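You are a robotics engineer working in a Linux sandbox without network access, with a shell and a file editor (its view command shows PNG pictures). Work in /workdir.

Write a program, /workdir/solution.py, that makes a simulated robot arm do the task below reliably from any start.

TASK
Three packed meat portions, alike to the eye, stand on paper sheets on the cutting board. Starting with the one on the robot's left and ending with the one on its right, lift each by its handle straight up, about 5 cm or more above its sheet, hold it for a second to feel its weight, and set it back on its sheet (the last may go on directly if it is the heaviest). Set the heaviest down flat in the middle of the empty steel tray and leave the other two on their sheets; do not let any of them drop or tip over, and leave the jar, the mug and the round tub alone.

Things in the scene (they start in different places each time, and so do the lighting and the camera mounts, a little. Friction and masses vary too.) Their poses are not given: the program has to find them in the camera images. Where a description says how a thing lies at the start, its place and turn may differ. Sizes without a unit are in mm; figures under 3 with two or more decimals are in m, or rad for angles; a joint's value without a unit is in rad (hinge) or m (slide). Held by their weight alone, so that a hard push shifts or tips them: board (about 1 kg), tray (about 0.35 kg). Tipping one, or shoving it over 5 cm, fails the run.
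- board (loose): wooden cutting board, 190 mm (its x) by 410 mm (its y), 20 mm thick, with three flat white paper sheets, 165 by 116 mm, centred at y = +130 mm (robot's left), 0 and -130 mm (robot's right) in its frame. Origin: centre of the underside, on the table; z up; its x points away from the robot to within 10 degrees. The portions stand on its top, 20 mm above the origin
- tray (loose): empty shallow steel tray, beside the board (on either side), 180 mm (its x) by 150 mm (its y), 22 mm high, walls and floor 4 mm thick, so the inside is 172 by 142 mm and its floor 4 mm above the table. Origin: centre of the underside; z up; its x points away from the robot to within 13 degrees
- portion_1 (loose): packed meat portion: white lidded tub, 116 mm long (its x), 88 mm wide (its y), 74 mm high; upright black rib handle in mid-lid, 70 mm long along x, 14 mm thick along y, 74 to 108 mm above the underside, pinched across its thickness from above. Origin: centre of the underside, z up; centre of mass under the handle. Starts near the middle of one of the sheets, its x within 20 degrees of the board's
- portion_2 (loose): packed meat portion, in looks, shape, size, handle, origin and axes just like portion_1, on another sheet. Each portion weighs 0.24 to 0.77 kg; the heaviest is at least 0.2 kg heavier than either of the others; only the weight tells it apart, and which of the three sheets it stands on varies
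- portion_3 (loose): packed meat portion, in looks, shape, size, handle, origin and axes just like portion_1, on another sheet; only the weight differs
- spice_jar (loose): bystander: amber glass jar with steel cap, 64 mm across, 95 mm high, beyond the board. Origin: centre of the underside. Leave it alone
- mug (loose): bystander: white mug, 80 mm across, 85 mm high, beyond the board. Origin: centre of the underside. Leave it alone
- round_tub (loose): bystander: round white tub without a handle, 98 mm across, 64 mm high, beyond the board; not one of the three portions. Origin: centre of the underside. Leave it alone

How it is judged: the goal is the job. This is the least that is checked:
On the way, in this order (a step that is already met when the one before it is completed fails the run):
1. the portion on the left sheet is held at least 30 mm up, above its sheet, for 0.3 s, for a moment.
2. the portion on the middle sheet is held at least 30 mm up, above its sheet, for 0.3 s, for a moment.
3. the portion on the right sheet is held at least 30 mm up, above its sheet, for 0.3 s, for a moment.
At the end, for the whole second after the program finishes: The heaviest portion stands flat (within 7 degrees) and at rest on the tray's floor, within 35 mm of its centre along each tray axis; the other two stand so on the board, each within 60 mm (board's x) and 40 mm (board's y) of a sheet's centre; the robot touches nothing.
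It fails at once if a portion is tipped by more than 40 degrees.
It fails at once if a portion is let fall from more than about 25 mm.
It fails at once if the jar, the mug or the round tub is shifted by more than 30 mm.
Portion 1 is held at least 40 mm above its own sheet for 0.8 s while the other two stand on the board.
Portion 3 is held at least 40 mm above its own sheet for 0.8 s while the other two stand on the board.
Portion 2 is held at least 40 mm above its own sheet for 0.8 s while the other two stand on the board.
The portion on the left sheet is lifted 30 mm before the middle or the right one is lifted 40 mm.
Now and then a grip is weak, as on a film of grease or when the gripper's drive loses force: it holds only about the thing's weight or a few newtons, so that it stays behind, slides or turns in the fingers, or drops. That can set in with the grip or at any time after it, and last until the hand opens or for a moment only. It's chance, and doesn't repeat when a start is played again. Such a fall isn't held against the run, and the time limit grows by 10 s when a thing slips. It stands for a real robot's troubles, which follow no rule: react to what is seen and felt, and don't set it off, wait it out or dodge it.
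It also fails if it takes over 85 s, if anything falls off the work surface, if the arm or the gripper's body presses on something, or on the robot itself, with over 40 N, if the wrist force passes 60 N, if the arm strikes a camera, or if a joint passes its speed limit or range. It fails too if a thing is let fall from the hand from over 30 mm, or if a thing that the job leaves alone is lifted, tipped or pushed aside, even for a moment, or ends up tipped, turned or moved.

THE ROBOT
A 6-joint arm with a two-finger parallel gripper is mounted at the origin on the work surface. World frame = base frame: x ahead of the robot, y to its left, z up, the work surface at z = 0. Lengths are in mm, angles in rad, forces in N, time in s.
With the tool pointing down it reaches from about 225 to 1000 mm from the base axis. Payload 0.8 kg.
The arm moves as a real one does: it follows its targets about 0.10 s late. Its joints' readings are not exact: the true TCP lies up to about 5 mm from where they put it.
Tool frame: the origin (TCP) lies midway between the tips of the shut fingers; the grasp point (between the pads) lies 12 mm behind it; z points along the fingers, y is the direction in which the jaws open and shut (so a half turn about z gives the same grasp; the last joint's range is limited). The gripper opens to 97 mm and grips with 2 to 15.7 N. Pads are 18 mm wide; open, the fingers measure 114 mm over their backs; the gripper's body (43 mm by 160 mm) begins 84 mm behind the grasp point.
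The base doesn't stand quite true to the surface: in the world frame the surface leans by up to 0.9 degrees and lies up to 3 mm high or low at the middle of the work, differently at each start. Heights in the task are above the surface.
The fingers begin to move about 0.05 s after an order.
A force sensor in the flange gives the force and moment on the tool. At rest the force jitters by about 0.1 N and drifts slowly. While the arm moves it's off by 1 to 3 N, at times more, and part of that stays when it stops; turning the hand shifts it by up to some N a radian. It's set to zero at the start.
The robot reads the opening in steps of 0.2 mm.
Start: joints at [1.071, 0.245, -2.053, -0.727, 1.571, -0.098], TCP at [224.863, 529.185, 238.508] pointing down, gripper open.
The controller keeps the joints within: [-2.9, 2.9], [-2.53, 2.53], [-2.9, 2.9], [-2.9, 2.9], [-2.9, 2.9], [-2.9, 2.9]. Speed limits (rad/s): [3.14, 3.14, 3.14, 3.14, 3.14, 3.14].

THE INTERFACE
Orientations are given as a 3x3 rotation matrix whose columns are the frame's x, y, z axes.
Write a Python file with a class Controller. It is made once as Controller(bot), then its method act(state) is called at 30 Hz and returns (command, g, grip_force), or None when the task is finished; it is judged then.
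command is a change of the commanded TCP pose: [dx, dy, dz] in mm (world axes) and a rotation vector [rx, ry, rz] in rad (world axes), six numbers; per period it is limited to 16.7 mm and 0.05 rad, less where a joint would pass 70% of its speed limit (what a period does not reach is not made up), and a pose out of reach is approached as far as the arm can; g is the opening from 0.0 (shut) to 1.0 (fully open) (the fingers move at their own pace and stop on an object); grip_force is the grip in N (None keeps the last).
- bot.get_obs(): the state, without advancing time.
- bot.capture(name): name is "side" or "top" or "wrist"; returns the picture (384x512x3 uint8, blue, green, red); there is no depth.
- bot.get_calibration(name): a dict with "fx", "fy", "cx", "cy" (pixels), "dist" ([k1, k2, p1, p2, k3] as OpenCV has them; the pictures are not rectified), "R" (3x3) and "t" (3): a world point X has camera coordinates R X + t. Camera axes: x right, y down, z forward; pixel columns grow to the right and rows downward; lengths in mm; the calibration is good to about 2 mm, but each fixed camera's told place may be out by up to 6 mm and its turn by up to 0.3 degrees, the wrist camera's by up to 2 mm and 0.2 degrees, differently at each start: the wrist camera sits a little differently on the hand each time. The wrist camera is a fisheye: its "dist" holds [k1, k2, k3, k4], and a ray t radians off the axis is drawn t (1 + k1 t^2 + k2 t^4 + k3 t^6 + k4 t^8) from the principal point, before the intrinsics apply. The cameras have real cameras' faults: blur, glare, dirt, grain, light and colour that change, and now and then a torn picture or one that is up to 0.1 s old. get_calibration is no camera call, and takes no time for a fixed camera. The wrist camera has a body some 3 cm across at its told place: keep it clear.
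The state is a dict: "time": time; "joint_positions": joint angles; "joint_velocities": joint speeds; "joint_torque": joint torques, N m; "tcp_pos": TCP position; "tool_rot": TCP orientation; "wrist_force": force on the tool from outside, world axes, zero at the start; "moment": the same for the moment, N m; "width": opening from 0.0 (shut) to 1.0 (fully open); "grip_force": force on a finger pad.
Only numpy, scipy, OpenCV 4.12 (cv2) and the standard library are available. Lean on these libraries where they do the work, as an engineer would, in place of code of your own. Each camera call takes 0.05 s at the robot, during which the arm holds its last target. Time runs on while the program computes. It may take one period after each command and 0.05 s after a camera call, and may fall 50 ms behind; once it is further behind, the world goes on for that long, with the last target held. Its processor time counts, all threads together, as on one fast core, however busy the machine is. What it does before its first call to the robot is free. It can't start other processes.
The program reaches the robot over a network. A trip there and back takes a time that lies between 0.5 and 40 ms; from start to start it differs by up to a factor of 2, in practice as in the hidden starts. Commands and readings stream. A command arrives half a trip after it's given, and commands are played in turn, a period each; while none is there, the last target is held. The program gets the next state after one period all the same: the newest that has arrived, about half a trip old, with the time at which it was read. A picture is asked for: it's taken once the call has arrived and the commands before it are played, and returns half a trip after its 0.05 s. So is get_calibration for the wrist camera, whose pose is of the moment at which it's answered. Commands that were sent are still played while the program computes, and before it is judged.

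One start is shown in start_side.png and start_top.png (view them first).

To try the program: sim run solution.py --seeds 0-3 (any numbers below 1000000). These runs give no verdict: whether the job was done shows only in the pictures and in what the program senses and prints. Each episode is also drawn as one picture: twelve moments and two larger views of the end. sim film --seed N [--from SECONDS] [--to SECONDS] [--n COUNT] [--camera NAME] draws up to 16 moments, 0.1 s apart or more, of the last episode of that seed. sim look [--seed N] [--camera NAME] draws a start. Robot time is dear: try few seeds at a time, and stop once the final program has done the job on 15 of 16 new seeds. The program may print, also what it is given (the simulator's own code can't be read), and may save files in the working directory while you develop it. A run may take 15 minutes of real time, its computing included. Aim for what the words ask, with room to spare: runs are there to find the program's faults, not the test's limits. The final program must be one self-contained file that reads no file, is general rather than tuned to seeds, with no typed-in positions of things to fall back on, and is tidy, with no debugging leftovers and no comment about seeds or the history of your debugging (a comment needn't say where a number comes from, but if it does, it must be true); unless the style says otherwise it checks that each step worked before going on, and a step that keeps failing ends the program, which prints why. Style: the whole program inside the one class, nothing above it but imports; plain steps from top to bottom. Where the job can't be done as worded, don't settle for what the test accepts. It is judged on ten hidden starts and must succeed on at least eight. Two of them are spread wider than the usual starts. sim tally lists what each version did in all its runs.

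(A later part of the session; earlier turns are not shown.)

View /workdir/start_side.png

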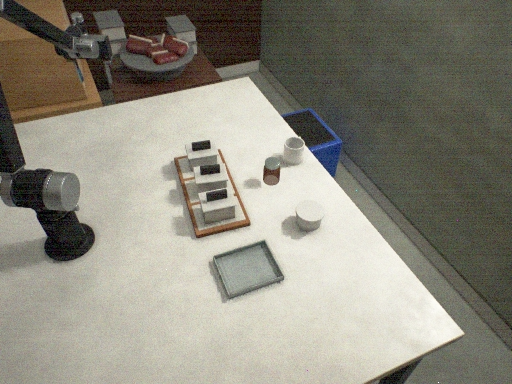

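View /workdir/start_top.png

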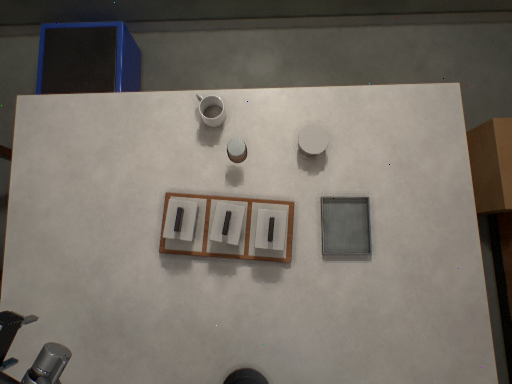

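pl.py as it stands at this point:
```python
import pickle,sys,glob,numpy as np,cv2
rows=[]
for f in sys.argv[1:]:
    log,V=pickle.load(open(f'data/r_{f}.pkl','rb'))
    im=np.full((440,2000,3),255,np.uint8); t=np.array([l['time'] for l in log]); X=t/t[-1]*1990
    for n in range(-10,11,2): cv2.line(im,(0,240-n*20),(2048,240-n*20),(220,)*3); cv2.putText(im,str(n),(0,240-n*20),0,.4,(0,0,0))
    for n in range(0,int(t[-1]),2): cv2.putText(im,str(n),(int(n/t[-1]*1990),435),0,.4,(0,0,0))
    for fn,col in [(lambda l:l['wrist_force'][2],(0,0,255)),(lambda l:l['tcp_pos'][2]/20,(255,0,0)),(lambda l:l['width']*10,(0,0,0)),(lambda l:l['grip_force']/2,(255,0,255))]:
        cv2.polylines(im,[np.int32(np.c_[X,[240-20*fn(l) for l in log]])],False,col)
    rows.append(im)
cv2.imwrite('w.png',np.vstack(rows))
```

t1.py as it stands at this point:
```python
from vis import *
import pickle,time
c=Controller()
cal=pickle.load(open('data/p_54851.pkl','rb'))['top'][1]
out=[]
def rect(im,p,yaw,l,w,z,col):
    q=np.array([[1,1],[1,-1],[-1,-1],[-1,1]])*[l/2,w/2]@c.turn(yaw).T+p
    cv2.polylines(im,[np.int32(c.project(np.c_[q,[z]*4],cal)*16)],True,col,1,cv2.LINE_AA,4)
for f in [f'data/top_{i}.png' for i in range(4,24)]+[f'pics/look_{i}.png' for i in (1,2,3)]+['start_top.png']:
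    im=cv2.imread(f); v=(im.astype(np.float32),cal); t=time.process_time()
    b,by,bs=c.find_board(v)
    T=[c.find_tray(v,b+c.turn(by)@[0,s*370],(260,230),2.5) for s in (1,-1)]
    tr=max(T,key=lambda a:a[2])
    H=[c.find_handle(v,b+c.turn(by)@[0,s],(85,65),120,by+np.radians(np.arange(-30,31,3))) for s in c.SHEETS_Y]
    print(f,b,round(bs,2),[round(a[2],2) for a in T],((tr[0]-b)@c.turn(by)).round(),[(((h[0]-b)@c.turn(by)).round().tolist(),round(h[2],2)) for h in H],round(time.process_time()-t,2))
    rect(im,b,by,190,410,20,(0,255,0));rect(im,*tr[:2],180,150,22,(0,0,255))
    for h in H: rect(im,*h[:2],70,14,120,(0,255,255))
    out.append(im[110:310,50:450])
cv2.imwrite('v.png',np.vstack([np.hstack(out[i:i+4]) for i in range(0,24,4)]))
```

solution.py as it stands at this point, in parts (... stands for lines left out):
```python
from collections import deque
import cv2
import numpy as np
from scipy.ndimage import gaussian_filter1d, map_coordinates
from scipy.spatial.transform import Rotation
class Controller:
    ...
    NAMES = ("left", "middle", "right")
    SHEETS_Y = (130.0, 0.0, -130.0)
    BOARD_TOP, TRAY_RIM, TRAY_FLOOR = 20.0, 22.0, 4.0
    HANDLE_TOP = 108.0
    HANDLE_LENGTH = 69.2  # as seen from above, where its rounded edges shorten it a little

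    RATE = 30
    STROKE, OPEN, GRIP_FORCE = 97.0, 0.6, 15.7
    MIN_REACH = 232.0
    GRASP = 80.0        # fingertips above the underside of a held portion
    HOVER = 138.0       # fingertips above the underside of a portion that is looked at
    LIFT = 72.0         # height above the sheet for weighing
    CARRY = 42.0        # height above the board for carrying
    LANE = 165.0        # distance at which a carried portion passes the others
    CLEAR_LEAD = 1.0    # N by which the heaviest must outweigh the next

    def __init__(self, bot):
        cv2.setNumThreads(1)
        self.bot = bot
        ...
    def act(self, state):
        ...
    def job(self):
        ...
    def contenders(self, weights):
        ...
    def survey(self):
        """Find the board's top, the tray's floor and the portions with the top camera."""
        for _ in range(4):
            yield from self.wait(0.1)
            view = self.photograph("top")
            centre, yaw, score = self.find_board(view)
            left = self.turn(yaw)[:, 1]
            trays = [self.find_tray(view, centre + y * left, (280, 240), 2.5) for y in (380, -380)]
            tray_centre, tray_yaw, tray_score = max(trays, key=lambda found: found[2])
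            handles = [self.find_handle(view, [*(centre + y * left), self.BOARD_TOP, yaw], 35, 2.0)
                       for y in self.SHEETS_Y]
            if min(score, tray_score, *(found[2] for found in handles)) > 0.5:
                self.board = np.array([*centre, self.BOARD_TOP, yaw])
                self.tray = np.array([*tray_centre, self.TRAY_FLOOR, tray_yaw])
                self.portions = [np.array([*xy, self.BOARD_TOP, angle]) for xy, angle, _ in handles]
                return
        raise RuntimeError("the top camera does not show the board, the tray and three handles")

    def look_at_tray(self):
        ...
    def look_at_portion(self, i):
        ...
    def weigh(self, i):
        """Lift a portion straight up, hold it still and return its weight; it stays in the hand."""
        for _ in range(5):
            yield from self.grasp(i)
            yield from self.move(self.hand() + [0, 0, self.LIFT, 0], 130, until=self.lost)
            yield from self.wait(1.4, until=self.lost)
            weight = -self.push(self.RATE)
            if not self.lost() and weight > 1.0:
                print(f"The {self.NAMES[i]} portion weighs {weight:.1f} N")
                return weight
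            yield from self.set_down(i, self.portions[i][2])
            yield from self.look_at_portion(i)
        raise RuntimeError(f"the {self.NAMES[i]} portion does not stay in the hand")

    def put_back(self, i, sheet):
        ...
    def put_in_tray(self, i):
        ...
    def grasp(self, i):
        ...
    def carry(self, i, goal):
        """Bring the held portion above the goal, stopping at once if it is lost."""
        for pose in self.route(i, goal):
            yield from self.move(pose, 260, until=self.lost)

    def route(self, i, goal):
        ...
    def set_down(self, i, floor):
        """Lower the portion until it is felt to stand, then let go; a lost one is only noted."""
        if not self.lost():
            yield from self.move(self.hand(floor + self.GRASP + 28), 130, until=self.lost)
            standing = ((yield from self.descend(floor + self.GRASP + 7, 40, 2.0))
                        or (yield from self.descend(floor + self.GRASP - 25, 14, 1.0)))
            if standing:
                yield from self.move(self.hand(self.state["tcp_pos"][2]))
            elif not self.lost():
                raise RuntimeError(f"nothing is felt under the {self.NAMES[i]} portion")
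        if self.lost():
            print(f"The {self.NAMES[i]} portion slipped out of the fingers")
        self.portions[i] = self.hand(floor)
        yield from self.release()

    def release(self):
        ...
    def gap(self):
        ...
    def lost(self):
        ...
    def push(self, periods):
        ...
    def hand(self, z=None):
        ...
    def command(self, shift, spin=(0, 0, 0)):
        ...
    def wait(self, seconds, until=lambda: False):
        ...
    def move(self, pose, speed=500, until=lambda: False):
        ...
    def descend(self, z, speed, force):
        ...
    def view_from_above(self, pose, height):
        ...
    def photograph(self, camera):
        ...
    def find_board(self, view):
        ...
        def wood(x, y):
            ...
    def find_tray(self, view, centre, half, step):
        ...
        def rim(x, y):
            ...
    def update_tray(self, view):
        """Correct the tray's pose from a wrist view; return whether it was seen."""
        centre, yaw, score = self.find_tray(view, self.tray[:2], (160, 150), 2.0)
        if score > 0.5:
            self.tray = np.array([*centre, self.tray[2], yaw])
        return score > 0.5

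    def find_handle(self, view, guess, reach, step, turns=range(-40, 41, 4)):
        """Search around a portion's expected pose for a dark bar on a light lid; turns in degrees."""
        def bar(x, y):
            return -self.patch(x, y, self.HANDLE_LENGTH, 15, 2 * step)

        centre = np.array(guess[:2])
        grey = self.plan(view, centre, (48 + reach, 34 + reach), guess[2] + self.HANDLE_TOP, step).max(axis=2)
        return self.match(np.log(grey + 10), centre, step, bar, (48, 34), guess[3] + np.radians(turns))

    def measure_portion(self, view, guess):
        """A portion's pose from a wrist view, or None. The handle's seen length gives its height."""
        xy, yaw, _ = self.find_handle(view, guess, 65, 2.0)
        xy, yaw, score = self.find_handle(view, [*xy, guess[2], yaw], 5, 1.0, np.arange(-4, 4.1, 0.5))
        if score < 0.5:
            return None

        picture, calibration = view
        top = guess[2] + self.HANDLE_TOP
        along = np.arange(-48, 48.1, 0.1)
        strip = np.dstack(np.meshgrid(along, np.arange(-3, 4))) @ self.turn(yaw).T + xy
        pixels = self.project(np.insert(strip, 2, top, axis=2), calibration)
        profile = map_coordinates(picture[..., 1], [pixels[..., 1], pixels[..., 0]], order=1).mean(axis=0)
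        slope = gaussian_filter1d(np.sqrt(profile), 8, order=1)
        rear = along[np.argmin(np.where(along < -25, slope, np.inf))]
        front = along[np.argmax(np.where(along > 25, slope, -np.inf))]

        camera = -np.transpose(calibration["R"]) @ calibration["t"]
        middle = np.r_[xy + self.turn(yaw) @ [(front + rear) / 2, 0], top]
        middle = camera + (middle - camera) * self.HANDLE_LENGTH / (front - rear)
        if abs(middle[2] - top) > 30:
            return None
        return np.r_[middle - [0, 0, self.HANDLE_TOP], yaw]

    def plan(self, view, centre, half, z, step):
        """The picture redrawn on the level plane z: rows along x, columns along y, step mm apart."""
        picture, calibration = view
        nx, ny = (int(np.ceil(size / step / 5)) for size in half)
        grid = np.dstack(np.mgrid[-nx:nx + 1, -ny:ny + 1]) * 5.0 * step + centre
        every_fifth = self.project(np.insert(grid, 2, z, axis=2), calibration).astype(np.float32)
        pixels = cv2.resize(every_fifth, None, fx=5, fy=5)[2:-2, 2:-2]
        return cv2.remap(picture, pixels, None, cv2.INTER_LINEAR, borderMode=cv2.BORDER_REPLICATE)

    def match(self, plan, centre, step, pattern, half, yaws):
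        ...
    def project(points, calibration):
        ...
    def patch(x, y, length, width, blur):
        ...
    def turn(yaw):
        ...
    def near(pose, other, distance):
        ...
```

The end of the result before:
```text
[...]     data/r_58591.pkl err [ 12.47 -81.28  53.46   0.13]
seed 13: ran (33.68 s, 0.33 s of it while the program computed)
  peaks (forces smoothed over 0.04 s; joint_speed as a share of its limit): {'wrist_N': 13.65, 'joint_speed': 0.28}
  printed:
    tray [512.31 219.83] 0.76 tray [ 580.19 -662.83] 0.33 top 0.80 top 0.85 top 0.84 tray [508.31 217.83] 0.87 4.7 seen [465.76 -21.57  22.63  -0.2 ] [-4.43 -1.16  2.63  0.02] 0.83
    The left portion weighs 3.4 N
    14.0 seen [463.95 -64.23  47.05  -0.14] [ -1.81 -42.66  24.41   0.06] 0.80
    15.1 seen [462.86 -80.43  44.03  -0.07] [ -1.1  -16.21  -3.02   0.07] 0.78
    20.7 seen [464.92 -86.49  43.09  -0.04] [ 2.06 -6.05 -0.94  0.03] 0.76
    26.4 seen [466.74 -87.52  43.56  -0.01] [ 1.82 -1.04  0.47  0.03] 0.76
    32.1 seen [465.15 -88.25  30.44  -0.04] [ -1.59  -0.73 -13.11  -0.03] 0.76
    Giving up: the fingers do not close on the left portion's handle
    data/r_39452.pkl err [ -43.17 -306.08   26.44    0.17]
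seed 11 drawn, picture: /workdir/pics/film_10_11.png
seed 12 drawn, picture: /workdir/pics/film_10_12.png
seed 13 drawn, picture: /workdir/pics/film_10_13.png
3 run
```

```bash
cd /workdir; python3 pl.py 33459 58591 39452; sim film --seed 13 --from 9.4 --to 13.2 --n 16 --camera wrist | awk '{print $NF}' | xargs -I{} cp {} a.png;  sim film --seed 12 --from 48 --to 57 --n 16 --camera wrist | awk '{print $NF}'| xargs -I{} cp {} b.png
python3 -c "
import pickle,numpy as np
np.set_printoptions(precision=2,suppress=True,linewidth=200)
for f,a,b in (('39452',9.2,13.2),('33459',40.3,42)):
  for l in pickle.load(open(f'data/r_{f}.pkl','rb'))[0]:
    if a<l['time']<b: print('%.2f'%l['time'],l['tcp_pos'],l['wrist_force'],l['moment'],round(l['width']*97,1),round(l['grip_force'],1),l['g'])"
```

View /workdir/a.png

View /workdir/b.png

```text
9.23 [465.81 -21.12 174.88] [ 4.45  3.83 -3.27] [ 0.01 -0.01 -0.16] 14.0 15.7 0.0
9.27 [465.83 -21.12 174.89] [ 4.5   3.88 -3.08] [ 0.02 -0.02 -0.15] 14.0 15.7 0.0
9.30 [465.86 -21.13 174.91] [ 4.6   3.85 -3.52] [ 0.02 -0.   -0.15] 14.0 15.7 0.0
9.33 [465.88 -21.13 174.92] [ 4.64  3.89 -3.34] [ 0.02 -0.02 -0.14] 14.0 15.7 0.0
9.37 [465.89 -21.13 174.93] [ 4.37  4.1  -3.56] [ 0.01  0.   -0.14] 14.0 15.7 0.0
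9.40 [465.91 -21.13 174.94] [ 4.23  4.13 -3.21] [ 0.01  0.   -0.14] 14.0 15.7 0.0
9.43 [465.92 -21.14 174.95] [ 4.47  3.44 -3.45] [ 0.01 -0.04 -0.14] 14.0 15.7 0.0
9.47 [465.92 -21.14 174.95] [ 4.42  3.82 -3.33] [ 0.   -0.02 -0.15] 14.0 15.7 0.0
9.50 [465.93 -21.14 174.96] [ 4.71  3.61 -3.58] [-0.   -0.01 -0.14] 14.0 15.7 0.0
9.53 [465.94 -21.14 174.96] [ 4.44  3.6  -3.08] [-0.   -0.01 -0.14] 14.0 15.7 0.0
9.57 [465.94 -21.14 174.96] [ 4.48  3.59 -3.39] [-0.01 -0.   -0.13] 14.0 15.7 0.0
9.60 [465.95 -21.14 174.97] [ 4.8   3.77 -3.17] [-0.   -0.01 -0.13] 14.0 15.7 0.0
9.63 [465.95 -21.14 174.97] [ 4.49  3.96 -3.13] [-0.01 -0.01 -0.15] 14.0 15.7 0.0
9.67 [465.96 -21.14 174.98] [ 4.6   3.85 -3.35] [ 0.01 -0.02 -0.14] 14.0 15.7 0.0
9.70 [465.95 -21.14 174.99] [ 4.72  3.68 -3.46] [ 0.   -0.01 -0.14] 14.0 15.7 0.0
9.73 [465.99 -21.15 175.13] [ 4.66  4.06 -2.8 ] [ 0.01 -0.02 -0.14] 14.0 15.7 0.0
9.77 [466.   -21.15 175.28] [ 4.45  3.94 -3.  ] [ 0.01  0.01 -0.14] 14.0 15.7 0.0
9.80 [466.03 -21.15 175.4 ] [ 4.47  3.73 -2.49] [-0.   -0.01 -0.13] 14.0 15.7 0.0
9.83 [466.03 -21.15 175.47] [ 4.83  3.86 -3.03] [ 0.01  0.01 -0.14] 14.0 15.7 0.0
9.87 [466.04 -21.16 175.52] [ 4.79  3.86 -2.93] [-0.01 -0.   -0.14] 14.0 15.7 0.0
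9.90 [466.04 -21.15 175.53] [ 4.77  4.19 -3.05] [ 0.    0.01 -0.15] 14.0 15.7 0.0
9.93 [466.04 -21.16 175.54] [ 4.72  3.86 -2.88] [ 0.01  0.01 -0.13] 14.0 15.7 0.0
9.97 [466.04 -21.16 175.54] [ 4.67  4.14 -3.09] [ 0.01  0.01 -0.13] 14.0 15.7 0.0
10.00 [466.04 -21.16 175.54] [ 4.72  3.94 -2.91] [-0.    0.   -0.14] 14.0 15.7 0.0
10.03 [466.04 -21.16 175.54] [ 4.65  4.03 -2.98] [-0.    0.01 -0.14] 14.0 15.7 0.0
10.07 [466.04 -21.16 175.54] [ 4.59  4.2  -3.04] [ 0.01 -0.01 -0.14] 14.0 15.7 0.0
10.10 [466.04 -21.16 175.54] [ 4.7   4.14 -2.81] [-0.01  0.01 -0.13] 14.0 15.7 0.0
10.13 [466.04 -21.16 175.54] [ 4.75  3.98 -3.09] [ 0.01 -0.01 -0.16] 14.0 15.7 0.0
10.17 [466.05 -21.16 175.54] [ 4.76  4.04 -2.74] [ 0.    0.   -0.14] 14.0 15.7 0.0
10.20 [466.04 -21.15 175.54] [ 4.59  4.07 -3.25] [ 0.01  0.01 -0.14] 14.0 15.7 0.0
10.23 [466.04 -21.16 175.54] [ 4.94  4.08 -2.92] [ 0.01 -0.   -0.14] 14.0 15.7 0.0
10.27 [466.04 -21.16 175.54] [ 4.9   4.11 -2.88] [ 0.01 -0.01 -0.14] 14.0 15.7 0.0
10.30 [466.2  -21.18 175.64] [ 3.57  4.22 -3.65] [ 0.02  0.11 -0.15] 14.0 15.7 0.0
10.33 [467.3  -21.36 176.21] [ 3.13  3.6  -2.61] [ 0.01  0.03 -0.14] 14.0 15.7 0.0
10.37 [468.86 -21.63 176.22] [ 4.19  3.29 -1.12] [-0.    0.04 -0.12] 14.0 15.7 0.0
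10.40 [470.45 -21.89 175.18] [ 4.4   3.93 -1.11] [-0.01 -0.02 -0.14] 14.0 15.7 0.0
10.43 [471.53 -22.08 172.81] [ 4.64  3.71 -1.82] [ 0.   -0.04 -0.14] 14.0 15.7 0.0
10.47 [471.89 -22.14 169.25] [ 4.53  3.59 -1.32] [ 0.01  0.01 -0.13] 14.0 15.7 0.0
10.50 [471.82 -22.13 164.98] [ 4.34  3.9  -0.73] [ 0.01 -0.   -0.14] 14.0 15.7 0.0
10.53 [471.58 -22.09 160.4 ] [ 3.65  4.02 -0.98] [ 0.    0.03 -0.15] 14.0 15.7 0.0
10.57 [471.3  -22.04 155.78] [ 4.1   4.37 -2.  ] [ 0.01  0.03 -0.14] 14.0 15.7 0.0
10.60 [471.05 -22.   151.34] [ 4.49  2.96 -3.03] [ 0.    0.03 -0.12] 14.0 15.7 0.0
10.63 [470.82 -21.96 147.26] [ 5.34  2.99 -3.14] [-0.01  0.02 -0.13] 14.0 15.7 0.0
10.67 [470.61 -21.93 143.69] [ 4.25  3.79 -2.98] [ 0.01  0.02 -0.13] 14.0 15.7 0.0
10.70 [470.41 -21.9  140.71] [ 5.    4.62 -2.09] [ 0.02  0.   -0.15] 14.0 15.7 0.0
10.73 [470.08 -21.84 138.26] [ 4.55  4.71 -3.01] [-0.    0.01 -0.17] 14.0 15.7 0.0
10.77 [469.58 -21.75 136.34] [ 4.94  4.33 -4.16] [ 0.01 -0.   -0.14] 14.0 15.7 0.0
10.80 [469.05 -21.66 134.98] [ 4.52  4.18 -3.57] [ 0.    0.04 -0.15] 14.0 15.7 0.0
10.83 [468.73 -21.61 134.06] [ 4.44  4.35 -2.99] [ 0.02  0.05 -0.16] 14.0 15.7 0.0
10.87 [468.62 -21.59 133.19] [ 4.6   3.89 -1.99] [ 0.01  0.02 -0.15] 14.0 15.7 0.0
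10.90 [468.51 -21.57 132.09] [ 4.9   4.1  -2.65] [ 0.   -0.   -0.15] 14.0 15.7 0.0
10.93 [468.29 -21.54 130.7 ] [ 4.79  4.06 -1.91] [ 0.01  0.01 -0.13] 14.0 15.7 0.0
10.97 [467.98 -21.48 129.09] [ 4.67  4.47 -2.41] [ 0.01  0.02 -0.16] 14.0 15.7 0.0
11.00 [467.64 -21.43 127.39] [ 4.27  4.12 -2.98] [ 0.01  0.02 -0.16] 14.0 15.7 0.0
11.03 [467.32 -21.37 125.66] [ 4.22  4.34 -2.74] [ 0.01  0.02 -0.13] 14.0 15.7 0.0
11.07 [467.05 -21.33 123.98] [ 4.24  4.21 -2.56] [ 0.01  0.01 -0.13] 14.0 15.7 0.0
11.10 [466.84 -21.29 122.35] [ 4.46  4.14 -2.59] [ 0.01  0.02 -0.17] 14.0 15.7 0.0
11.13 [466.68 -21.26 120.79] [ 4.45  3.74 -2.73] [ 0.02  0.03 -0.14] 14.0 15.7 0.0
11.17 [466.55 -21.24 119.27] [ 4.69  3.39 -3.18] [ 0.03  0.01 -0.14] 14.0 15.7 0.0
11.20 [466.46 -21.23 117.8 ] [ 5.35  4.01 -2.92] [-0.    0.01 -0.12] 14.0 15.7 0.0
11.23 [466.39 -21.22 116.37] [ 4.99  4.2  -2.79] [ 0.    0.01 -0.15] 14.0 15.7 0.0
11.27 [466.34 -21.21 114.95] [ 5.14  3.86 -1.67] [ 0.01  0.   -0.15] 14.0 15.7 0.0
11.30 [466.3  -21.2  113.56] [ 4.88  4.82 -1.83] [-0.    0.03 -0.16] 14.0 15.7 0.0
11.33 [466.25 -21.19 112.18] [ 4.9   3.97 -2.3 ] [ 0.01 -0.   -0.14] 14.0 15.7 0.0
11.37 [466.12 -21.17 110.88] [ 5.2   3.72 -2.6 ] [ 0.01 -0.   -0.15] 14.0 15.7 0.0
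11.40 [465.95 -21.14 109.81] [ 4.68  4.05 -2.81] [ 0.01  0.01 -0.14] 14.0 15.7 0.0
11.43 [465.86 -21.13 109.04] [ 5.1   3.63 -2.7 ] [ 0.01  0.01 -0.15] 14.0 15.7 0.0
11.47 [465.87 -21.13 108.53] [ 4.42  4.32 -2.07] [ 0.01  0.04 -0.15] 14.0 15.7 0.0
11.50 [465.94 -21.14 108.15] [ 4.05  4.21 -3.  ] [-0.    0.   -0.14] 14.0 15.7 0.0
11.53 [466.04 -21.16 107.82] [ 4.42  3.93 -2.37] [ 0.01  0.01 -0.13] 14.0 15.7 0.0
11.57 [466.12 -21.17 107.49] [ 3.94  3.89 -2.96] [ 0.    0.   -0.14] 14.0 15.7 0.0
11.60 [466.15 -21.24 107.11] [ 4.33  4.07 -2.68] [-0.    0.   -0.14] 14.0 15.7 0.0
11.63 [466.17 -21.27 106.71] [ 4.52  3.68 -2.89] [ 0.01 -0.   -0.14] 14.0 15.7 0.0
11.67 [466.16 -21.27 106.27] [ 4.63  3.35 -2.98] [-0.01 -0.   -0.14] 14.0 15.7 0.0
11.70 [466.15 -21.26 105.8 ] [ 4.38  3.45 -2.67] [ 0.03 -0.   -0.15] 14.0 15.7 0.0
11.73 [466.13 -21.26 105.32] [ 4.59  4.23 -2.93] [ 0.01  0.02 -0.14] 14.0 15.7 0.0
11.77 [466.11 -21.26 104.84] [ 4.55  3.87 -2.73] [ 0.    0.   -0.13] 14.0 15.7 0.0
11.80 [466.1  -21.25 104.35] [ 4.23  3.71 -2.53] [ 0.01  0.01 -0.15] 14.0 15.7 0.0
11.83 [466.08 -21.25 103.86] [ 4.71  3.81 -2.96] [-0.   -0.   -0.12] 14.0 15.7 0.0
11.87 [466.07 -21.25 103.38] [ 4.91  4.12 -2.58] [ 0.    0.   -0.14] 14.0 15.7 0.0
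11.90 [466.1  -21.27 102.93] [3.78 3.39 0.95] [ 0.03  0.25 -0.14] 14.0 15.7 0.0
11.93 [466.59 -21.33 102.92] [3.15 4.57 5.49] [ 0.14  0.56 -0.15] 14.0 15.7 0.0
11.97 [466.97 -21.39 102.91] [ 0.74  4.23 10.46] [ 0.18  0.97 -0.13] 14.0 15.7 0.0
12.00 [467.32 -21.45 102.9 ] [ 0.21  4.71 11.9 ] [ 0.22  1.07 -0.12] 14.0 15.7 0.0
12.03 [467.53 -21.48 102.89] [ 0.39  4.88 12.79] [ 0.2   1.08 -0.14] 14.0 15.7 0.0
12.07 [467.53 -21.48 102.89] [ 0.66  4.32 12.1 ] [ 0.2   0.97 -0.16] 14.0 15.7 0.6
12.10 [467.53 -21.48 102.89] [ 0.77  4.59 11.98] [ 0.21  0.98 -0.15] 14.0 15.7 0.6
12.13 [467.52 -21.48 102.88] [ 2.03  4.43 13.82] [ 0.17  0.74 -0.13] 14.0 15.7 0.6
12.17 [466.71 -21.38 102.2 ] [ 4.96  4.38 -0.75] [ 0.03  0.06 -0.15] 14.9 0.0 0.6
12.20 [466.22 -21.27 101.89] [5.37 4.38 0.91] [ 0.01 -0.03 -0.15] 18.0 0.0 0.6
12.23 [466.03 -21.23 101.76] [5.11 4.48 0.78] [ 0.01 -0.02 -0.14] 22.0 0.0 0.6
12.27 [465.85 -21.21 101.63] [4.52 3.97 0.01] [ 0.01  0.02 -0.15] 26.6 0.0 0.6
12.30 [465.72 -21.19 101.54] [4.52 3.9  0.67] [-0.    0.02 -0.15] 31.3 0.0 0.6
12.33 [465.61 -21.17 101.46] [4.63 4.21 0.26] [ 0.01 -0.   -0.14] 36.0 0.0 0.6
12.37 [465.51 -21.16 101.39] [4.79 4.28 0.29] [-0.    0.01 -0.14] 41.0 0.0 0.6
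12.40 [465.43 -21.14 101.33] [4.64 4.34 0.65] [ 0.02  0.01 -0.14] 46.0 0.0 0.6
12.43 [465.36 -21.13 101.3 ] [4.49 4.45 0.4 ] [-0.    0.01 -0.13] 51.0 0.0 0.6
12.47 [465.36 -21.13 101.45] [4.68 4.46 0.51] [-0.01  0.01 -0.14] 54.5 0.0 0.6
12.50 [465.41 -21.13 101.7 ] [5.02 4.35 0.42] [ 0.01  0.01 -0.15] 56.4 0.0 0.6
12.53 [465.46 -21.15 102.  ] [ 4.64  4.01 -0.06] [ 0.02 -0.01 -0.14] 57.4 0.0 0.6
12.57 [465.5  -21.16 102.29] [ 4.56  3.97 -0.46] [ 0.01 -0.   -0.14] 57.8 0.0 0.6
12.60 [465.43 -21.14 102.6 ] [ 5.06  4.21 -0.27] [ 0.01 -0.02 -0.15] 58.1 0.0 0.6
12.63 [465.13 -21.09 103.08] [ 4.78  3.66 -0.44] [-0.01 -0.01 -0.14] 58.1 0.0 0.6
12.67 [464.55 -21.   103.96] [ 4.94  3.63 -0.2 ] [-0.01 -0.03 -0.13] 58.1 0.0 0.6
12.70 [463.66 -20.85 105.52] [ 5.12  4.09 -0.7 ] [-0.   -0.02 -0.15] 58.1 0.0 0.6
12.73 [462.49 -20.65 107.91] [ 4.72  4.28 -0.82] [ 0.01 -0.03 -0.15] 58.1 0.0 0.6
12.77 [461.43 -20.48 111.29] [ 4.78  4.45 -1.11] [-0.01  0.   -0.13] 58.1 0.0 0.6
12.80 [460.88 -20.38 115.79] [ 4.99  5.14 -0.58] [ 0.    0.02 -0.14] 58.1 0.0 0.6
12.83 [460.81 -20.37 121.19] [ 5.35  4.6  -0.94] [-0.   -0.01 -0.13] 58.1 0.0 0.6
12.87 [461.04 -20.4  127.18] [6.21 4.3  1.12] [-0.01  0.01 -0.14] 58.1 0.0 0.6
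12.90 [461.41 -20.47 133.37] [ 4.85  4.11 -0.39] [-0.01  0.   -0.15] 58.1 0.0 0.6
12.93 [461.85 -20.54 139.38] [5.36 4.8  1.29] [-0.    0.   -0.16] 58.1 0.0 0.6
12.97 [462.27 -20.61 144.88] [4.94 5.61 0.94] [ 0.    0.01 -0.15] 58.1 0.0 0.6
13.00 [462.65 -20.67 149.57] [5.66 4.04 0.42] [ 0.01 -0.01 -0.14] 58.1 0.0 0.6
13.03 [462.96 -20.72 153.24] [4.43 3.23 1.59] [-0.    0.   -0.15] 58.1 0.0 0.6
13.07 [463.23 -20.77 155.81] [4.78 2.96 1.32] [ 0.01 -0.01 -0.12] 58.1 0.0 0.6
13.10 [463.52 -20.82 157.35] [4.71 3.02 0.61] [ 0.    0.   -0.13] 58.1 0.0 0.6
13.13 [463.74 -20.86 158.01] [4.46 3.38 0.5 ] [-0.   -0.02 -0.14] 58.1 0.0 0.6
13.17 [463.78 -20.87 158.08] [4.4  3.58 0.  ] [ 0.   -0.03 -0.14] 58.1 0.0 0.6
40.33 [445.89 243.84  94.48] [-2.87  2.51  0.22] [-0.01 -0.01  0.04] 58.1 0.0 0.6
40.36 [445.89 243.84  94.48] [-2.52  2.51  0.11] [-0.01 -0.    0.02] 58.1 0.0 0.0
40.39 [445.89 243.84  94.49] [-3.08  2.68  0.24] [ 0.   -0.01  0.04] 58.1 0.0 0.0
40.42 [445.89 243.84  94.48] [-2.9   2.41  0.23] [-0.01 -0.    0.01] 58.1 0.0 0.0
40.46 [445.89 243.84  94.48] [-3.01  2.7   0.11] [ 0.01 -0.01  0.04] 57.1 0.0 0.0
40.49 [445.89 243.84  94.48] [-2.8   2.68  0.05] [ 0.   -0.02  0.02] 54.1 0.0 0.0
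40.52 [445.89 243.84  94.48] [-2.69  2.73  0.1 ] [-0.01 -0.02  0.04] 50.0 0.0 0.0
40.56 [445.89 243.84  94.48] [-2.56  2.4   0.23] [-0.   -0.01  0.03] 45.5 0.0 0.0
40.59 [445.89 243.84  94.48] [-3.13  2.7   0.38] [-0.01 -0.02  0.04] 40.8 0.0 0.0
40.62 [445.89 243.84  94.48] [-2.91  2.47  0.39] [-0.01 -0.02  0.03] 36.0 0.0 0.0
40.66 [445.89 243.84  94.48] [-2.72  2.59  0.37] [ 0.   -0.01  0.03] 31.1 0.0 0.0
40.69 [445.89 243.84  94.48] [-2.96  2.76  0.19] [-0.   -0.01  0.05] 26.3 0.0 0.0
40.73 [445.89 243.84  94.48] [-2.55  2.79  0.26] [-0.02 -0.    0.03] 21.3 0.0 0.0
40.76 [445.89 243.84  94.48] [-2.86  2.55  0.28] [-0.02 -0.02  0.05] 16.4 0.0 0.0
40.79 [445.93 243.87  94.51] [-2.85  1.91  0.9 ] [ 0.05 -0.04 -0.  ] 14.0 15.7 0.0
40.83 [445.94 243.8   94.5 ] [-3.59  2.55  0.17] [-0.03  0.18  0.01] 14.0 15.7 0.0
40.86 [445.95 243.8   94.5 ] [-3.06  2.79  0.04] [-0.02  0.15  0.02] 14.0 15.7 0.0
40.89 [445.95 243.8   94.5 ] [-2.91  2.89 -0.2 ] [-0.01  0.12  0.01] 14.0 15.7 0.0
40.92 [445.95 243.79  94.5 ] [-3.19  2.81 -0.21] [-0.04  0.1   0.02] 14.0 15.7 0.0
40.96 [445.94 243.79  94.5 ] [-3.13  3.15 -0.05] [-0.02  0.1   0.03] 14.0 15.7 0.0
40.99 [445.94 243.79  94.5 ] [-2.83  3.23 -0.53] [-0.02  0.11  0.03] 14.0 15.7 0.0
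41.02 [445.94 243.79  94.5 ] [-3.14  2.81 -0.21] [-0.01  0.12  0.04] 14.0 15.7 0.0
41.06 [445.94 243.8   94.5 ] [-2.69  2.9  -0.14] [-0.02  0.1   0.02] 14.0 15.7 0.0
41.09 [445.94 243.8   94.5 ] [-3.27  2.89 -0.38] [-0.03  0.11  0.03] 14.0 15.7 0.0
41.12 [445.95 243.79  94.5 ] [-3.07  3.07 -0.19] [-0.01  0.11  0.04] 14.0 15.7 0.0
41.16 [445.93 243.79  94.49] [-1.85  3.21  0.73] [ 0.09 -0.11  0.03] 14.0 15.7 0.0
41.19 [445.37 243.51  94.52] [ 0.13  3.42 -2.46] [ 0.1  -0.39  0.04] 14.0 15.7 0.0
41.23 [443.86 242.91  94.88] [-2.47  2.23 -4.51] [ 0.07 -0.09  0.03] 14.0 15.7 0.0
41.26 [442.59 242.43  96.66] [-2.21  3.02 -4.42] [ 0.15 -0.07  0.02] 14.0 15.7 0.0
41.29 [441.59 242.07  99.81] [-2.42  3.08 -3.71] [ 0.27 -0.09  0.03] 14.0 15.7 0.0
41.33 [440.51 241.6  103.73] [-2.85  3.75 -3.15] [ 0.22 -0.06  0.04] 14.0 15.7 0.0
41.36 [439.72 241.28 108.28] [-2.83  3.46 -4.24] [ 0.18 -0.03  0.04] 14.0 15.7 0.0
41.39 [439.49 241.17 113.25] [-2.69  2.76 -3.77] [0.13 0.   0.02] 14.0 15.7 0.0
41.42 [439.64 241.19 118.21] [-2.67  2.26 -4.05] [0.03 0.   0.03] 13.8 15.7 0.0
41.46 [439.99 241.05 122.69] [-3.67  1.35 -0.24] [-0.53  0.24  0.04] 11.9 4.2 0.0
41.49 [440.84 241.49 126.88] [-3.01  2.97  0.29] [-0.01  0.    0.02] 5.9 0.0 0.6
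41.52 [441.85 241.92 130.25] [-2.65  3.15  0.51] [ 0.01 -0.    0.03] 2.8 0.0 0.6
41.56 [442.76 242.27 132.59] [-2.41  3.25  0.34] [-0.   -0.02  0.03] 1.4 0.0 0.6
41.59 [443.45 242.54 133.97] [-2.    2.25  0.38] [-0.02 -0.03  0.03] 2.4 0.0 0.6
41.62 [443.87 242.72 134.6 ] [-2.45  1.8   0.47] [-0.01 -0.03  0.05] 5.2 0.0 0.6
41.66 [444.1  242.81 134.78] [-2.69  2.18  0.01] [-0.01 -0.02  0.04] 9.2 0.0 0.6
41.69 [444.24 242.87 134.85] [-2.76  2.28 -0.02] [-0.01 -0.01  0.03] 13.8 0.0 0.6
41.73 [444.41 242.93 134.94] [-2.64  2.07 -0.27] [-0.01 -0.    0.03] 18.5 0.0 0.6
41.76 [444.58 243.01 135.05] [-2.24  2.17 -0.02] [-0.02 -0.01  0.04] 23.5 0.0 0.6
41.79 [444.76 243.08 135.17] [-2.36  2.07  0.04] [-0.   -0.    0.04] 28.2 0.0 0.6
41.83 [444.94 243.16 135.28] [-2.72  2.07 -0.02] [-0.02 -0.01  0.03] 33.2 0.0 0.6
41.86 [445.1  243.22 135.38] [-2.86  2.36  0.07] [ 0.   -0.02  0.02] 38.2 0.0 0.6
41.89 [445.24 243.28 135.47] [-2.49  2.64  0.68] [-0.02 -0.02  0.04] 43.1 0.0 0.6
41.92 [445.36 243.33 135.55] [-2.72  2.13  0.36] [-0.   -0.01  0.03] 48.1 0.0 0.6
41.96 [445.46 243.37 135.61] [-2.79  2.65  0.32] [-0.02 -0.02  0.03] 52.9 0.0 0.6
41.99 [445.54 243.4  135.66] [-2.98  2.5   0.33] [-0.01 -0.02  0.03] 55.5 0.0 0.6
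```

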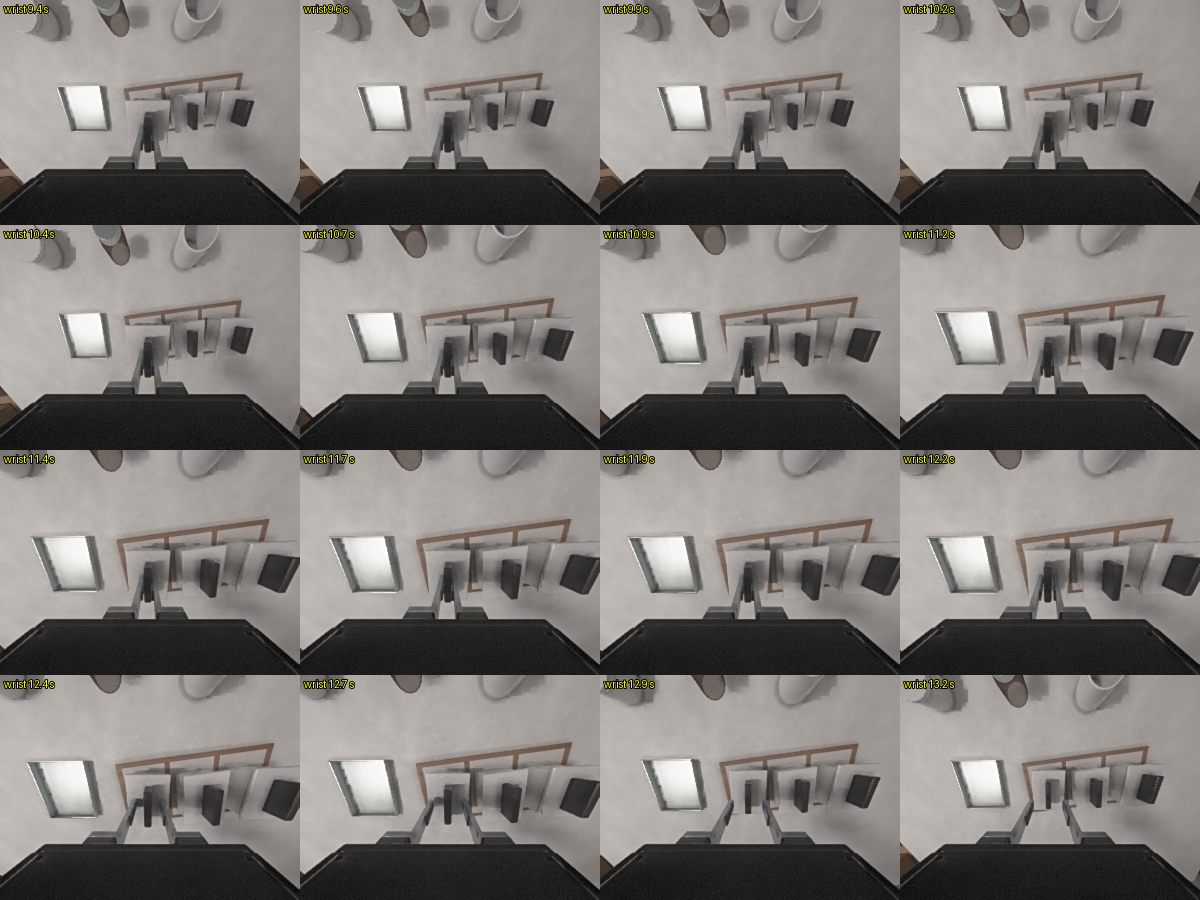

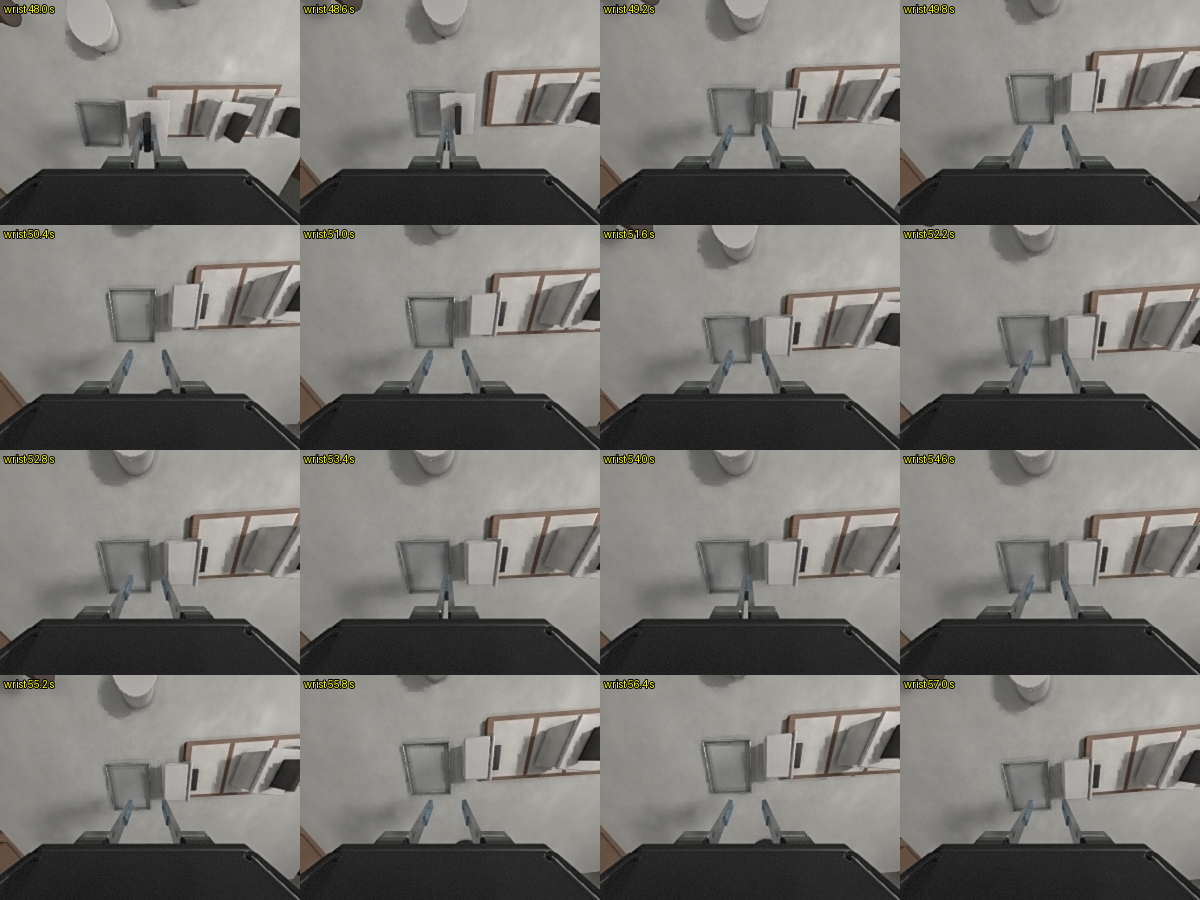

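```bash
cd /workdir; python3 - <<'E'
s=open('solution.py').read()
a=s.index("    def find_handle("); b=s.index("        picture, calibration = view\n        top =")
s=s[:a]+'''    def find_handle(self, view, guess, reach):
        """Search around a portion's expected pose for a bar with lighter lid on all four sides.

        Gaps, shadows and the tray's walls are dark bars too, but they run on past the ends.
        """
        def bar(x, y):
            return -self.patch(x, y, self.HANDLE_LENGTH, 15, 2)

        def brightness(centre, half, step):
            return np.log(self.plan(view, centre, half, guess[2] + self.HANDLE_TOP, step).max(axis=2) + 10)

        centre = np.array(guess[:2])
        plan = brightness(centre, (reach + 60, reach + 60), 2)
        middle = len(plan) // 2
        offsets = np.dstack(np.indices(plan.shape) - middle) * 2
        found = []
        for yaw in guess[3] + np.radians(np.arange(-40, 41, 4)):
            turned = cv2.warpAffine(plan, cv2.getRotationMatrix2D((middle, middle), -np.degrees(yaw), 1), plan.shape)
            long, short = cv2.blur(turned, (5, 29)), cv2.blur(turned, (5, 4))
            contrasts = [np.roll(long, 9 * side, axis=1) - long for side in (1, -1)]
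            contrasts += [np.roll(short, 23 * side, axis=0) - np.roll(short, 13 * side, axis=0) for side in (1, -1)]
            weakest = np.min(contrasts, axis=0) * (np.linalg.norm(offsets, axis=2) <= reach)
            found.append((weakest.max(), yaw, offsets.reshape(-1, 2)[weakest.argmax()]))
        contrast, yaw, offset = max(found)
        if contrast < 0.2:
            return centre, yaw, 0.0
        centre = centre + self.turn(yaw) @ offset
        return self.match(brightness(centre, (58, 44), 1), centre, 1, bar, (48, 34),
                          yaw + np.radians(np.arange(-12, 12.1, 0.75)))

    def measure_portion(self, view, guess):
        """A portion's pose from a wrist view, or None. The handle's seen length gives its height."""
        xy, yaw, score = self.find_handle(view, guess, 70)
        if score < 0.5:
            return None

'''+s[b:]
s=s.replace("self.BOARD_TOP, yaw], 35, 2.0)","self.BOARD_TOP, yaw], 45)")
s=s.replace("CARRY = 42.0 ","CARRY = 34.0 ")
s=s.replace("""        for pose in self.route(i, goal):
            yield from self.move(pose, 260, until=self.lost)
""","""        raised, *onward = self.route(i, goal)
        yield from self.move(raised, 90, until=self.lost)
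        for pose in onward:
            yield from self.move(pose, 260, until=self.lost)
""")
s=s.replace("0], 130, until","0], 105, until").replace("+ 28), 130, until","+ 28), 105, until").replace("- 25, 14, 1.0","- 25, 12, 1.0").replace("self.GRASP + 7, 40","self.GRASP + 6, 40")
open('solution.py','w').write(s)
open('sv.py','w').write(s.replace("        if contrast < 0.2","        self.con=contrast; self.y0=yaw\n        if contrast < 0.2"))
E
cat > t3.py <<'E'
from sv import *
import pickle,glob,time
c=Controller.__new__(Controller); np.set_printoptions(precision=2,suppress=True,linewidth=200)
for f in sorted(glob.glob('data/r_*')):
    print(f)
    for im,cal,g,r in pickle.load(open(f,'rb'))[1]:
        v=(im.astype(np.float32),cal); t=time.process_time()
        p=c.measure_portion(v,g); t=time.process_time()-t
        print('  ',p,r,'%.2f'%c.con,'%.2f'%c.find_handle(v,g,70)[2],None if p is None else round(np.degrees(p[3]-c.y0)),'%.2fs'%t)
cal=pickle.load(open('data/p_54851.pkl','rb'))['top'][1]
for f in [f'data/top_{i}.png' for i in range(4,24)]+[f'pics/look_{i}.png' for i in (1,2,3)]+['start_top.png']:
    v=(cv2.imread(f).astype(np.float32),cal); b,by,_=c.find_board(v); o=''
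    for s in c.SHEETS_Y:
        h=c.find_handle(v,[*(b+c.turn(by)@[0,s]),20,by],45); o+=f' {((h[0]-b)@c.turn(by)).round()} {np.degrees(h[1]-by):.0f} s{h[2]:.2f} c{c.con:.2f}'
    print(f,o)
E
python3 t3.py
```

```text
data/r_33459.pkl
   [469.46 375.29  14.49   0.01] [469.49 375.29  14.21   0.01] 0.73 0.87 0 0.07s
   [469.64 375.28  13.1    0.01] [469.64 375.32  13.1    0.  ] 0.61 0.87 0 0.06s
   [444.38 243.29  13.64  -0.09] [444.36 243.41  13.36  -0.09] 0.69 0.83 -1 0.06s
   [444.8  242.93  14.18  -0.09] [444.85 243.44  14.18  -0.09] 0.60 0.84 0 0.06s
   [432.8  125.31  14.22  -0.09] [432.8  125.34  14.51  -0.09] 0.63 0.81 2 0.06s
   [433.32 124.86  14.23  -0.09] [433.28 124.39  13.95  -0.09] 0.60 0.83 0 0.06s
   [445.8  243.92  14.18  -0.09] [445.75 243.45  14.18  -0.09] 0.62 0.85 0 0.06s
   [442.17 240.12  13.28  -0.09] [442.13 239.53  13.54  -0.09] 0.56 0.83 0 0.06s
   [419.45 -94.28   5.24  -0.26] [419.33 -94.9    5.24  -0.26] 0.79 0.82 1 0.06s
   [ 438.5  -101.69   -1.08   -0.13] [ 438.56 -101.66   -1.08   -0.13] 0.73 0.83 1 0.06s
data/r_39452.pkl
   [465.76 -21.59  22.89  -0.2 ] [465.76 -21.57  22.63  -0.2 ] 0.59 0.83 9 0.06s
   [463.93 -64.14  47.05  -0.14] [463.95 -64.23  47.05  -0.14] 0.61 0.80 -4 0.06s
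   [465.99 -28.2   20.42  -0.27] [462.86 -80.43  44.03  -0.07] 0.48 0.66 4 0.06s
   [ 446.95 -138.91   22.39   -0.07] [464.92 -86.49  43.09  -0.04] 0.57 0.56 -4 0.06s
   [ 447.21 -138.8    22.23   -0.06] [466.74 -87.52  43.56  -0.01] 0.67 0.60 3 0.06s
   [ 447.25 -138.97   22.76   -0.07] [465.15 -88.25  30.44  -0.04] 0.70 0.60 1 0.06s
data/r_58591.pkl
   [ 459.04 -185.42   22.11   -0.1 ] [ 459.04 -185.76   22.11   -0.1 ] 0.58 0.82 4 0.06s
   [ 460.14 -185.96   21.84   -0.1 ] [ 460.08 -186.76   21.84   -0.1 ] 0.59 0.82 12 0.06s
   [ 435.81 -307.95   22.37   -0.22] [ 435.82 -307.93   22.37   -0.22] 0.67 0.80 5 0.06s
   [ 436.6  -308.48   21.58   -0.23] [ 436.55 -308.85   21.58   -0.23] 0.69 0.80 7 0.06s
   [ 437.28 -440.22   22.63   -0.04] [ 437.25 -440.21   22.63   -0.04] 0.67 0.80 7 0.06s
   [ 437.78 -440.68   22.1    -0.05] [ 437.77 -440.16   21.84   -0.05] 0.70 0.82 4 0.07s
   [ 460.79 -186.43   21.58   -0.11] [ 460.81 -185.83   21.58   -0.1 ] 0.60 0.83 7 0.06s
   [ 471.91 -107.19   21.99   -0.09] [ 471.97 -107.08   21.99   -0.09] 0.55 0.77 2 0.06s
   [ 472.59 -106.99   21.46   -0.1 ] [ 472.59 -107.02   21.2    -0.1 ] 0.59 0.83 4 0.06s
   [409.08  29.87  19.02  -0.3 ] [437.54  22.58  31.26  -0.16] 0.26 0.53 11 0.06s
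   [442.08  16.64  56.9   -0.07] [436.49  16.72  21.74  -0.2 ] 0.23 0.56 -11 0.06s
   [398.66  23.93  -6.67  -0.31] [398.92  23.98  -5.97  -0.3 ] 0.27 0.60 10 0.05s
   None None 0.30 0.60 None 0.06s
   [391.62  22.61   5.38  -0.33] [424.78  13.53  21.69  -0.14] 0.29 0.55 7 0.06s
   [404.6   18.47  37.69  -0.35] None 0.23 0.63 12 0.06s
   None [433.85  10.57  36.78  -0.14] 0.21 0.47 None 0.06s
   [439.63  10.26  59.65  -0.  ] [439.69  10.64  59.83  -0.01] 0.27 0.58 -8 0.06s
data/top_4.png  [  1. 128.] 5 s0.84 c0.91 [8. 5.] -0 s0.90 c0.99 [  12. -134.] 9 s0.94 c0.98
data/top_5.png  [ 10. 128.] -2 s0.86 c0.68 [8. 5.] -1 s0.84 c0.71 [  -2. -121.] -6 s0.75 c0.68
data/top_6.png  [ -9. 119.] -7 s0.92 c1.03 [8. 3.] -9 s0.95 c1.04 [  -7. -125.] 1 s0.94 c0.97
data/top_7.png  [  3. 126.] -4 s0.90 c0.94 [1. 1.] -5 s0.91 c0.95 [   6. -126.] 9 s0.93 c0.90
data/top_8.png  [ -4. 118.] -3 s0.77 c0.89 [-9. -2.] -3 s0.83 c0.90 [  -2. -135.] 9 s0.88 c0.92
data/top_9.png  [  1. 124.] -3 s0.84 c0.55 [7. 5.] -10 s0.86 c0.63 [   4. -130.] -6 s0.83 c0.59
data/top_10.png  [  5. 124.] -3 s0.81 c0.95 [-0. -3.] 2 s0.85 c0.84 [  -2. -139.] -6 s0.88 c0.87
data/top_11.png  [  3. 116.] 12 s0.80 c0.59 [ -5. -10.] 4 s0.87 c0.62 [  -2. -124.] 4 s0.90 c0.64
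data/top_12.png  [  6. 120.] -2 s0.76 c0.55 [-7.  4.] -10 s0.73 c0.55 [   5. -122.] 0 s0.74 c0.60
data/top_13.png  [  3. 122.] -6 s0.78 c0.39 [-6.  4.] 1 s0.83 c0.53 [ -12. -121.] -4 s0.82 c0.58
data/top_14.png  [ -5. 132.] -1 s0.86 c0.83 [-0.  0.] -4 s0.83 c0.83 [  -2. -117.] 2 s0.80 c0.86
data/top_15.png  [  9. 128.] -2 s0.81 c0.88 [ 7. -9.] 0 s0.87 c0.83 [  -5. -128.] -3 s0.89 c0.85
data/top_16.png  [  5. 132.] -12 s0.76 c0.49 [ 1. 19.] 5 s0.73 c0.46 [ -10. -115.] 1 s0.75 c0.64
data/top_17.png  [-13. 117.] -8 s0.72 c0.54 [8. 1.] 2 s0.81 c0.57 [   2. -140.] -6 s0.85 c0.65
data/top_18.png  [ -8. 125.] 4 s0.95 c0.90 [6. 9.] 7 s0.97 c0.88 [   2. -122.] -7 s0.93 c0.78
data/top_19.png  [  6. 134.] -9 s0.83 c0.64 [-1.  5.] -4 s0.76 c0.52 [  -6. -118.] -6 s0.74 c0.52
data/top_20.png  [ -3. 128.] -2 s0.83 c0.73 [-11.  -8.] 6 s0.80 c0.75 [ -12. -126.] 0 s0.77 c0.84
data/top_21.png  [  1. 114.] -3 s0.74 c0.47 [-8. -3.] -5 s0.81 c0.88 [  -9. -131.] 8 s0.91 c0.88
data/top_22.png  [  1. 130.] -1 s0.87 c0.86 [-4. -6.] -1 s0.86 c0.59 [ -10. -133.] 1 s0.90 c0.94
data/top_23.png  [ -6. 122.] -7 s0.89 c0.79 [-5. -7.] -7 s0.93 c0.72 [   1. -127.] 0 s0.90 c0.81
pics/look_1.png  [ -8. 129.] -4 s0.89 c0.70 [ 5. -4.] -7 s0.90 c0.71 [  -4. -129.] 2 s0.79 c0.74
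pics/look_2.png  [ -0. 117.] 11 s0.73 c0.60 [  1. -10.] 1 s0.75 c0.61 [   3. -137.] -1 s0.78 c0.63
pics/look_3.png  [-13. 124.] 0 s0.82 c0.65 [-5.  3.] -8 s0.84 c0.72 [  -4. -124.] -4 s0.84 c0.89
start_top.png  [  6. 126.] -3 s0.91 c0.87 [ 6. -8.] -6 s0.95 c0.92 [  -3. -132.] -1 s0.95 c0.89
```

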